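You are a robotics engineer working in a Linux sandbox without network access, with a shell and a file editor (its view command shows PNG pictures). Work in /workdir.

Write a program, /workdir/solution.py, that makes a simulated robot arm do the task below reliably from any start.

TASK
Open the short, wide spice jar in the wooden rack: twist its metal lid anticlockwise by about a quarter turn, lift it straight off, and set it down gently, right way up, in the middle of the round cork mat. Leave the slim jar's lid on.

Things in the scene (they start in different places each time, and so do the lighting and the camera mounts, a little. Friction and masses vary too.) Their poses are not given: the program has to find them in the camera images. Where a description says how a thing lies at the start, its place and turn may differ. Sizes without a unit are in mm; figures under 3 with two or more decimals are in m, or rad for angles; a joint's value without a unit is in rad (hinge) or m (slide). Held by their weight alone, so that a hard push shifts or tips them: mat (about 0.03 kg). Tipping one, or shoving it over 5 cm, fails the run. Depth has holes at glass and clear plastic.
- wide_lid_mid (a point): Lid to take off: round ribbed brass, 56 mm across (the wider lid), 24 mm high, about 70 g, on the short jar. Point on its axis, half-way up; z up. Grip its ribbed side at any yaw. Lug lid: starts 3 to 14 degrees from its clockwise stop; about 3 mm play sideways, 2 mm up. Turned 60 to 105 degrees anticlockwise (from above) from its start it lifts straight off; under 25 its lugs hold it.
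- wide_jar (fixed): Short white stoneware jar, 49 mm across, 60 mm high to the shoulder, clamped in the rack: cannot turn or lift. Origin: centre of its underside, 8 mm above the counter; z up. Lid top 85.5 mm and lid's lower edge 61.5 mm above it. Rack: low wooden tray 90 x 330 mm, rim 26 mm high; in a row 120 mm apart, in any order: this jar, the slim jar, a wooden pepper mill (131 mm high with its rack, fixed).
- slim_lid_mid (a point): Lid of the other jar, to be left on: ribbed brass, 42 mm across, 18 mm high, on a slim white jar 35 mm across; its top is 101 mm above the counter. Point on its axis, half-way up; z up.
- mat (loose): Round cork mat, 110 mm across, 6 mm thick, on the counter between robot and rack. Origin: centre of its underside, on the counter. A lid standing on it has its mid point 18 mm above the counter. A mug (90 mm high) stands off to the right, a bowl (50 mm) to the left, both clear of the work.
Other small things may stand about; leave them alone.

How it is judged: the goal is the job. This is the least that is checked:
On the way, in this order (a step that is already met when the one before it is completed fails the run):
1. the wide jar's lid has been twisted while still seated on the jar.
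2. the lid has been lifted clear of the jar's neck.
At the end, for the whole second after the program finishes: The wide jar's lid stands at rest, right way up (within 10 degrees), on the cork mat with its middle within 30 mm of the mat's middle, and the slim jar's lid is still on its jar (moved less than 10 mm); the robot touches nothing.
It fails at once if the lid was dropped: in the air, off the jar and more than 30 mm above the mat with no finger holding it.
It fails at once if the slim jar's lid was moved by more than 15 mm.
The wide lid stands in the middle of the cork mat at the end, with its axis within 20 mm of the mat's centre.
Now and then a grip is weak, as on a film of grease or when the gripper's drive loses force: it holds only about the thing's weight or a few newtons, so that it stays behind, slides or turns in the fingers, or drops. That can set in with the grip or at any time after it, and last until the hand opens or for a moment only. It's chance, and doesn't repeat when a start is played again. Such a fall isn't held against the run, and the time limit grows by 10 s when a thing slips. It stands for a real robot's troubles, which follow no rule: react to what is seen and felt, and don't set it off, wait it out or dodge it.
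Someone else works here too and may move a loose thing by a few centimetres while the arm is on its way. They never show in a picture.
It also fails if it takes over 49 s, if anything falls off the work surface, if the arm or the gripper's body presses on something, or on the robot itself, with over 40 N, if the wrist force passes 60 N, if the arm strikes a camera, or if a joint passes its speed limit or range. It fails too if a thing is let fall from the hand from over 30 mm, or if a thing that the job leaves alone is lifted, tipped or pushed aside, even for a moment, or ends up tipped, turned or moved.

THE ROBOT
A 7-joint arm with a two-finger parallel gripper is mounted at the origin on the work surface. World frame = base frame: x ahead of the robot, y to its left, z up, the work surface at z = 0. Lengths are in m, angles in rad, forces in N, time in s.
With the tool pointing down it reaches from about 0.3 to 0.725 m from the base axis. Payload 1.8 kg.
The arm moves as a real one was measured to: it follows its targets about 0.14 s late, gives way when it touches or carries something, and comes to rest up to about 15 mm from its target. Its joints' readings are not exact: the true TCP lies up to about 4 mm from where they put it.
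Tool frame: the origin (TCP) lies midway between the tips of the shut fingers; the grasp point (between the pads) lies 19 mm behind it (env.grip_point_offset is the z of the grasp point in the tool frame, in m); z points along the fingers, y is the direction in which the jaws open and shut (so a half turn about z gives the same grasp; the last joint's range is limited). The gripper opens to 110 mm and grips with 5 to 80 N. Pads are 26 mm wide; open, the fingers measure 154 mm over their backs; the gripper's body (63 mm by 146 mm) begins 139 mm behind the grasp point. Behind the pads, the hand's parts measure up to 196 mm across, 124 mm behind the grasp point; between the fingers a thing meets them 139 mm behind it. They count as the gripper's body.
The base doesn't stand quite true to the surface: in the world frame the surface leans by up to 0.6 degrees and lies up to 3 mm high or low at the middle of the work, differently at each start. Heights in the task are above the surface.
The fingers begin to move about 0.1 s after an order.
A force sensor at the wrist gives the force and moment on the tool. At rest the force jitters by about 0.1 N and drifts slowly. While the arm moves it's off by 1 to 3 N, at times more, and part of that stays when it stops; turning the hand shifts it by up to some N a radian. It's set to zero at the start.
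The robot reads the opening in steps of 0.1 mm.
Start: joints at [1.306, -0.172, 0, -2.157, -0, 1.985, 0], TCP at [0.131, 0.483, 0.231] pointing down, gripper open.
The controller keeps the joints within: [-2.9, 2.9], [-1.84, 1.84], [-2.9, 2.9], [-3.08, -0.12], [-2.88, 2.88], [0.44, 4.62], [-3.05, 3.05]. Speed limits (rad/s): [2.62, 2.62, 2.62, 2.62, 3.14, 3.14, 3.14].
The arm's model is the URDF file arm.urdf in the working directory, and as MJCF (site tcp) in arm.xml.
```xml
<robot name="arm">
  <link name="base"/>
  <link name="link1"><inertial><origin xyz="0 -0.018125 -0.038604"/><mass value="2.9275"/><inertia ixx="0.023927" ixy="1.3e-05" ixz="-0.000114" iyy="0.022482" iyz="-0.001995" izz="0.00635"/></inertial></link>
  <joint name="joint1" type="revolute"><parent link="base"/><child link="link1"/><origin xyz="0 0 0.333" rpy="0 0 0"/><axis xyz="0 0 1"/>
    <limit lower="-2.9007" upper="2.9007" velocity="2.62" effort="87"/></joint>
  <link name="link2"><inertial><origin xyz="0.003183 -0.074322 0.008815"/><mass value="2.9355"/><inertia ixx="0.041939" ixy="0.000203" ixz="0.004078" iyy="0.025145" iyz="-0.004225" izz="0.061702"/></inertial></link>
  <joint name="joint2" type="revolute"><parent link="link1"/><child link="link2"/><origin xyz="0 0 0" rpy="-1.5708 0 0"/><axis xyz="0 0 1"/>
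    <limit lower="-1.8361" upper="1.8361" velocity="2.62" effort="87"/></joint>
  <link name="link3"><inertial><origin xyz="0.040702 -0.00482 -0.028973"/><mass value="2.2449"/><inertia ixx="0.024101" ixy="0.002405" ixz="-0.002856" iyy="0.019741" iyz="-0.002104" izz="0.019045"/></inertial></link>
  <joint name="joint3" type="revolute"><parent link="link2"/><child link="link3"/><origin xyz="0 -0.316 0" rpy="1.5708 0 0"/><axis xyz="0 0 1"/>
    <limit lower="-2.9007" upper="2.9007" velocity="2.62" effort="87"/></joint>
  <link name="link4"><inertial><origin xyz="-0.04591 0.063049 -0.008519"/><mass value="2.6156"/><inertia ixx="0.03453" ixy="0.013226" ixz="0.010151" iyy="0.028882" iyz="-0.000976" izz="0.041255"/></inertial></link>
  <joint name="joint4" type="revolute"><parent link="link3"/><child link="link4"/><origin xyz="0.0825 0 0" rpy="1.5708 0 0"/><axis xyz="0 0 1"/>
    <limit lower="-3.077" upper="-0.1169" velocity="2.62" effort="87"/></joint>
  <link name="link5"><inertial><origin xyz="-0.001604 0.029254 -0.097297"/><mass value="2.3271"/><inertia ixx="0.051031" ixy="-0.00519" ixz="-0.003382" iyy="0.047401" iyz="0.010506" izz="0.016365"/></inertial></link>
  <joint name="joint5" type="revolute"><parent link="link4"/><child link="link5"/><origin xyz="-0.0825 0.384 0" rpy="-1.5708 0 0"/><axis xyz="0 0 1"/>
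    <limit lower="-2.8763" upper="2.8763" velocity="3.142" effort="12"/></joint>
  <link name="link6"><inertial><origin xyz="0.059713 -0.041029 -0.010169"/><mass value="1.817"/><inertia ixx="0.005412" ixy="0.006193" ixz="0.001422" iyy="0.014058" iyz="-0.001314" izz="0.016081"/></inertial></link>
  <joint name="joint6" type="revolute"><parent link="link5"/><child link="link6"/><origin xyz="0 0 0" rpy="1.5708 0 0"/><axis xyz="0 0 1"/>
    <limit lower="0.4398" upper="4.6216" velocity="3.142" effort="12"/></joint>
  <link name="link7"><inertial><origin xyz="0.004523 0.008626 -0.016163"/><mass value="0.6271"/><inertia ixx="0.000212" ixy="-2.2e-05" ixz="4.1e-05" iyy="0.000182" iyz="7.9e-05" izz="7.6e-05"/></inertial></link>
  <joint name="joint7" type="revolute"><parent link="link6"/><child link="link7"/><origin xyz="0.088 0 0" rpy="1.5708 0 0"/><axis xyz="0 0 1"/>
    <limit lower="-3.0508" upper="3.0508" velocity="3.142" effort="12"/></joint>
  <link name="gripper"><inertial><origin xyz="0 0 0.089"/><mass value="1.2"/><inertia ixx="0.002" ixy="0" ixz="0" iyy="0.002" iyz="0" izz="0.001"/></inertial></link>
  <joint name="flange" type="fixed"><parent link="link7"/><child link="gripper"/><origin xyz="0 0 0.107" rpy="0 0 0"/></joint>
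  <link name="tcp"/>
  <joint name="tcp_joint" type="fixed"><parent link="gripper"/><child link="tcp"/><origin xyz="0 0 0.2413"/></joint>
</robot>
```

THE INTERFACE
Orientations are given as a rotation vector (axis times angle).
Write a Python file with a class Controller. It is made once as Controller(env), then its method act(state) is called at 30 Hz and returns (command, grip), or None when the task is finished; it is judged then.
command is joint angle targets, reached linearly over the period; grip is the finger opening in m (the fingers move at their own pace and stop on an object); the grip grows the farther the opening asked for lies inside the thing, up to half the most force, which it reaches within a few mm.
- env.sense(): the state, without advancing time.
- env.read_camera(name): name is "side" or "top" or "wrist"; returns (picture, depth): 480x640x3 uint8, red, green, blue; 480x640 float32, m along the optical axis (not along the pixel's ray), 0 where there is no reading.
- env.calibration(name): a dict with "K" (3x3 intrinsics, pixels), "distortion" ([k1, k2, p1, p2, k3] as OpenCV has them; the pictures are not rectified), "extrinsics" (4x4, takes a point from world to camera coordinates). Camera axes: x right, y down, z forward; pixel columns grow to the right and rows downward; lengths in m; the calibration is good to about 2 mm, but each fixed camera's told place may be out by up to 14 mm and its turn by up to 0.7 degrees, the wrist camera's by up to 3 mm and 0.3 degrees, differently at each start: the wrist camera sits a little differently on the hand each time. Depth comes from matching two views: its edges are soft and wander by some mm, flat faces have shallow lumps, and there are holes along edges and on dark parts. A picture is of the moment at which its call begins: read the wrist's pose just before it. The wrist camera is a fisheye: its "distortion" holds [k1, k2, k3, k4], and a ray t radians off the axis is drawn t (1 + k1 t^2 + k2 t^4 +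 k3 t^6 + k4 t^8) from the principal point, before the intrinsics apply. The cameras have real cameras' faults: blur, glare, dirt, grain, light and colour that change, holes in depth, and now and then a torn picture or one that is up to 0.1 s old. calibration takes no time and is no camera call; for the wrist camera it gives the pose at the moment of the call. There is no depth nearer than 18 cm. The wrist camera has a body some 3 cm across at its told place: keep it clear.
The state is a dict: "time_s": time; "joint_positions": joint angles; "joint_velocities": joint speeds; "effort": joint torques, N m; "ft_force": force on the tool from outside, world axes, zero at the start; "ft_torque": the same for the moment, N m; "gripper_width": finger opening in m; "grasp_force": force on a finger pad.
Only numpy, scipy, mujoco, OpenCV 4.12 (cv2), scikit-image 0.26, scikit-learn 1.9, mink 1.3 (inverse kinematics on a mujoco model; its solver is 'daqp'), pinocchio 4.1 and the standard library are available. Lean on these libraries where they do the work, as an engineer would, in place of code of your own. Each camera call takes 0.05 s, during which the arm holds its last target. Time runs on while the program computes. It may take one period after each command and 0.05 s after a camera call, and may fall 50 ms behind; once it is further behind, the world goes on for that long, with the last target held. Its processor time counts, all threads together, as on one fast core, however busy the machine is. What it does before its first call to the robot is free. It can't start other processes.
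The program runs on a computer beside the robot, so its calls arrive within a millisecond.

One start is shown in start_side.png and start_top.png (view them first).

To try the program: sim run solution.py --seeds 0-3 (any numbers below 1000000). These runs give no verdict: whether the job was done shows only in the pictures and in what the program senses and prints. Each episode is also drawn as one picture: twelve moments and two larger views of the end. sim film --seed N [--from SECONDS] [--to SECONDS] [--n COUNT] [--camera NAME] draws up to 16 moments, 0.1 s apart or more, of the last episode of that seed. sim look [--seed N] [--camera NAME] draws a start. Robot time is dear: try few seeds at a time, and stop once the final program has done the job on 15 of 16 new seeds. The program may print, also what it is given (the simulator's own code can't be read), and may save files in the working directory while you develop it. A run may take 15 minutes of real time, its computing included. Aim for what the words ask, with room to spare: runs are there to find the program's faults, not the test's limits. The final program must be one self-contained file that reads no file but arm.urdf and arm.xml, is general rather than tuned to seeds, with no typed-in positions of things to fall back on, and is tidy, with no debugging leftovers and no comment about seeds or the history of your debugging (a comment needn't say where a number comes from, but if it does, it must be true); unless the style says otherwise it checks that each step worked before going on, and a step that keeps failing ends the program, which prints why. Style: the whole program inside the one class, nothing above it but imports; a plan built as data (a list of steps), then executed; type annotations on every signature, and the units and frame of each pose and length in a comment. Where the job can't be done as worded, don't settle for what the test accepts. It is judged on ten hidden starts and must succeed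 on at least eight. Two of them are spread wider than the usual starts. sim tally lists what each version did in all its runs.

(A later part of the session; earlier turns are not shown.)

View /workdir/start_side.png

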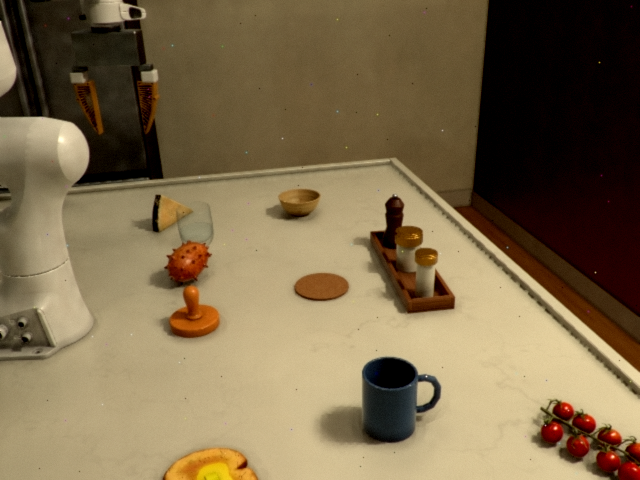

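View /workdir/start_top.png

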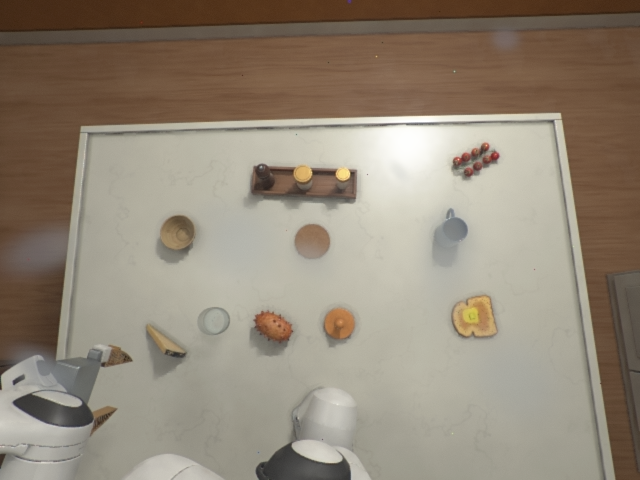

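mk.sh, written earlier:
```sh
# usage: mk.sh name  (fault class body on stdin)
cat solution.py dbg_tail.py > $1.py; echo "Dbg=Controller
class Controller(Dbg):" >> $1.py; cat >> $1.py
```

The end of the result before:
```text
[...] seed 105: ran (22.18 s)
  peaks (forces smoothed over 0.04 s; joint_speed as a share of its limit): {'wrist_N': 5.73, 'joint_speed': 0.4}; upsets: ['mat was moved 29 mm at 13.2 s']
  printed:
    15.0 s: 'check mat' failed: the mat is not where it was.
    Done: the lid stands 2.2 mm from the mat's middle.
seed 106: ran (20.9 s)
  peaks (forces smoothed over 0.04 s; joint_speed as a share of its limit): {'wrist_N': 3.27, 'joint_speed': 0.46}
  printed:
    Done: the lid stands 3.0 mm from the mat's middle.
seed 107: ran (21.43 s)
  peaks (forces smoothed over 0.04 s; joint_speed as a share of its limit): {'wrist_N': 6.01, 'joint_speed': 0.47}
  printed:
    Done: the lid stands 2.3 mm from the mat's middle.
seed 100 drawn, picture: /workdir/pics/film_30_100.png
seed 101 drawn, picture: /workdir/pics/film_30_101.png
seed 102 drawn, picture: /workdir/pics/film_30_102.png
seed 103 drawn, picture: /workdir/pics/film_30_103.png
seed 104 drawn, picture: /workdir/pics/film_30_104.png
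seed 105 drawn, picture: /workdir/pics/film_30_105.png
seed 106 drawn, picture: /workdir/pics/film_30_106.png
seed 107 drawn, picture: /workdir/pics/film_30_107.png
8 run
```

```bash
cd /workdir; sim run solution.py --seeds 108-115; python - <<'E'
import cv2,glob,numpy as np
t=[]
for s in range(100,116):
    im=cv2.imread(sorted(glob.glob(f'pics/film_*_{s}.png'))[-1])[675:975,60:540].copy(); cv2.putText(im,str(s),(5,290),0,.8,(0,0,255),2); t.append(im)
cv2.imwrite('m.png',np.vstack([np.hstack(t[i:i+4]) for i in range(0,16,4)]))
E
```

View /workdir/m.png

```text
seed 108: ran (20.93 s)
  peaks (forces smoothed over 0.04 s; joint_speed as a share of its limit): {'wrist_N': 3.83, 'joint_speed': 0.44}; upsets: ['mat was moved 27 mm at 1.8 s']
  printed:
    Done: the lid stands 4.1 mm from the mat's middle.
seed 109: ran (20.8 s)
  peaks (forces smoothed over 0.04 s; joint_speed as a share of its limit): {'wrist_N': 2.55, 'joint_speed': 0.44}
  printed:
    Done: the lid stands 5.8 mm from the mat's middle.
seed 110: ran (20.77 s)
  peaks (forces smoothed over 0.04 s; joint_speed as a share of its limit): {'wrist_N': 4.6, 'joint_speed': 0.45}
  printed:
    Done: the lid stands 3.9 mm from the mat's middle.
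seed 111: ran (20.87 s)
  peaks (forces smoothed over 0.04 s; joint_speed as a share of its limit): {'wrist_N': 4.9, 'joint_speed': 0.55}
  printed:
    Done: the lid stands 3.3 mm from the mat's middle.
seed 112: ran (20.7 s)
  peaks (forces smoothed over 0.04 s; joint_speed as a share of its limit): {'wrist_N': 3.1, 'joint_speed': 0.5}
  printed:
    Done: the lid stands 5.1 mm from the mat's middle.
seed 113: ran (20.83 s)
  peaks (forces smoothed over 0.04 s; joint_speed as a share of its limit): {'wrist_N': 3.8, 'joint_speed': 0.47}
  printed:
    Done: the lid stands 4.0 mm from the mat's middle.
seed 114: ran (22.17 s)
  peaks (forces smoothed over 0.04 s; joint_speed as a share of its limit): {'wrist_N': 3.48, 'joint_speed': 0.5}
  printed:
    Done: the lid stands 1.0 mm from the mat's middle.
seed 115: ran (20.87 s)
  peaks (forces smoothed over 0.04 s; joint_speed as a share of its limit): {'wrist_N': 3.14, 'joint_speed': 0.47}
  printed:
    Done: the lid stands 3.2 mm from the mat's middle.
seed 108 drawn, picture: /workdir/pics/film_38_108.png
seed 109 drawn, picture: /workdir/pics/film_38_109.png
seed 110 drawn, picture: /workdir/pics/film_38_110.png
seed 111 drawn, picture: /workdir/pics/film_38_111.png
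seed 112 drawn, picture: /workdir/pics/film_38_112.png
seed 113 drawn, picture: /workdir/pics/film_38_113.png
seed 114 drawn, picture: /workdir/pics/film_38_114.png
seed 115 drawn, picture: /workdir/pics/film_38_115.png
8 run
```

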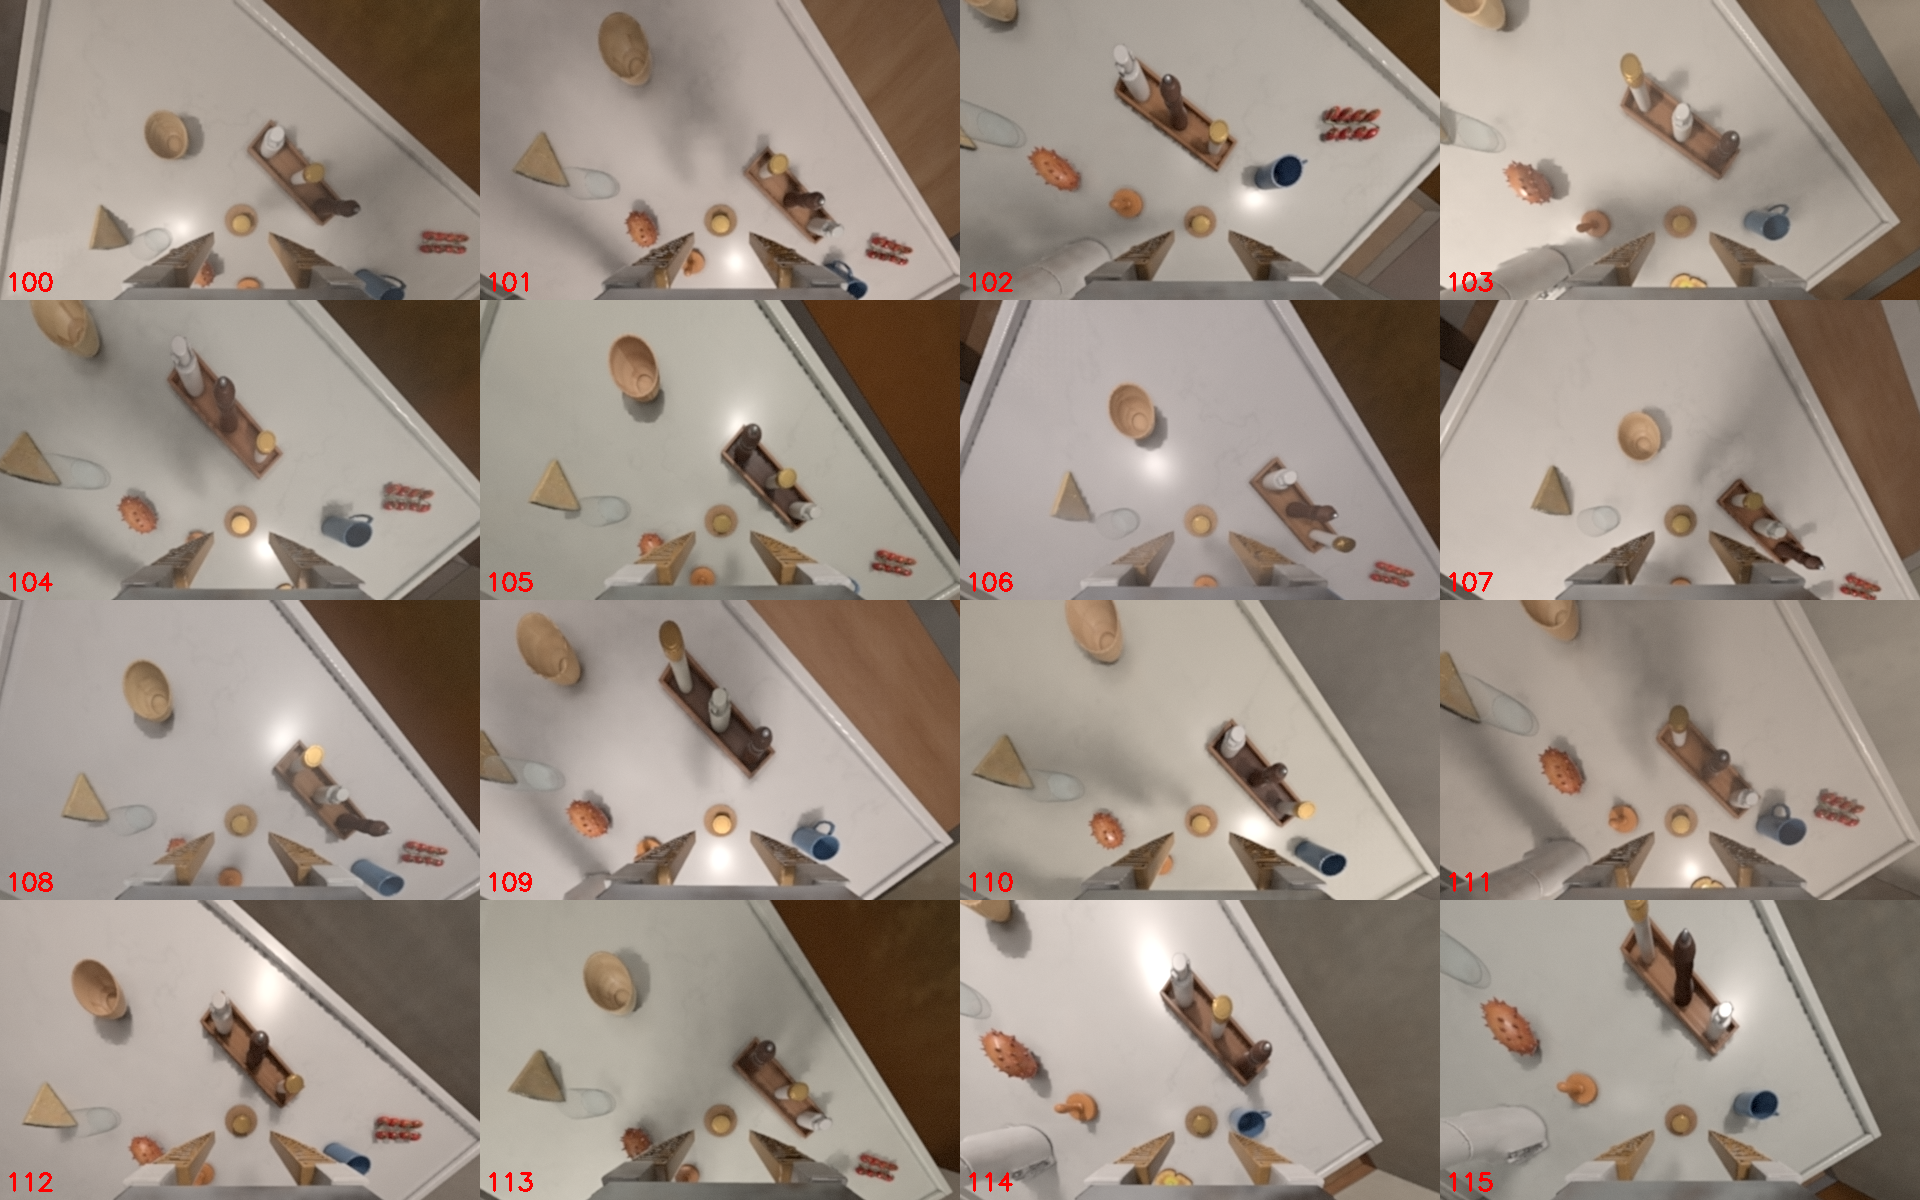

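```bash
cd /workdir; sim tally; rm -rf data __pycache__ dbg.py dbg_tail.py f_*.py drop.txt mk.sh ed.py lg.py off.py probe.py t.py u.py v.py w.py m.png; ls
```

```text
version 1, probe.py: 4 runs, on seeds 1-3,6; peak wrist force 2 N, highest fall 0 mm, largest shift of a thing to be left alone 0 mm
version 2, dbg.py: 1 runs, on seeds 1; peak wrist force 5 N, highest fall 0 mm, largest shift of a thing to be left alone 0 mm
version 3, dbg.py: 4 runs, on seeds 2-5; peak wrist force 6 N, highest fall 0 mm, largest shift of a thing to be left alone 0 mm
version 4, f_short.py: 1 runs, on seeds 6; peak wrist force 19 N, highest fall 0 mm, largest shift of a thing to be left alone 0 mm
version 5, f_drop1.py: 1 runs, on seeds 7; peak wrist force 5 N, highest fall 54 mm, largest shift of a thing to be left alone 0 mm
version 6, f_drop2.py: 1 runs, on seeds 8; peak wrist force 4 N, highest fall 0 mm, largest shift of a thing to be left alone 0 mm
version 7, f_short.py: 1 runs, on seeds 6; peak wrist force 7 N, highest fall 0 mm, largest shift of a thing to be left alone 0 mm
version 8, dbg.py: 6 runs, on seeds 10-15; peak wrist force 7 N, highest fall 0 mm, largest shift of a thing to be left alone 0 mm
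version 9, f_tw.py: 1 runs, on seeds 16; peak wrist force 3 N, highest fall 0 mm, largest shift of a thing to be left alone 0 mm
version 10, f_drop1.py: 1 runs, on seeds 17; peak wrist force 2 N, highest fall 30 mm, largest shift of a thing to be left alone 0 mm
version 11, f_drop2.py: 1 runs, on seeds 18; peak wrist force 5 N, highest fall 43 mm, largest shift of a thing to be left alone 0 mm
version 12, solution.py as it stands: 16 runs, on seeds 100-115; peak wrist force 7 N, highest fall 0 mm, largest shift of a thing to be left alone 0 mm
arm.urdf
arm.xml
pics
solution.py
start_side.png
start_top.png
```

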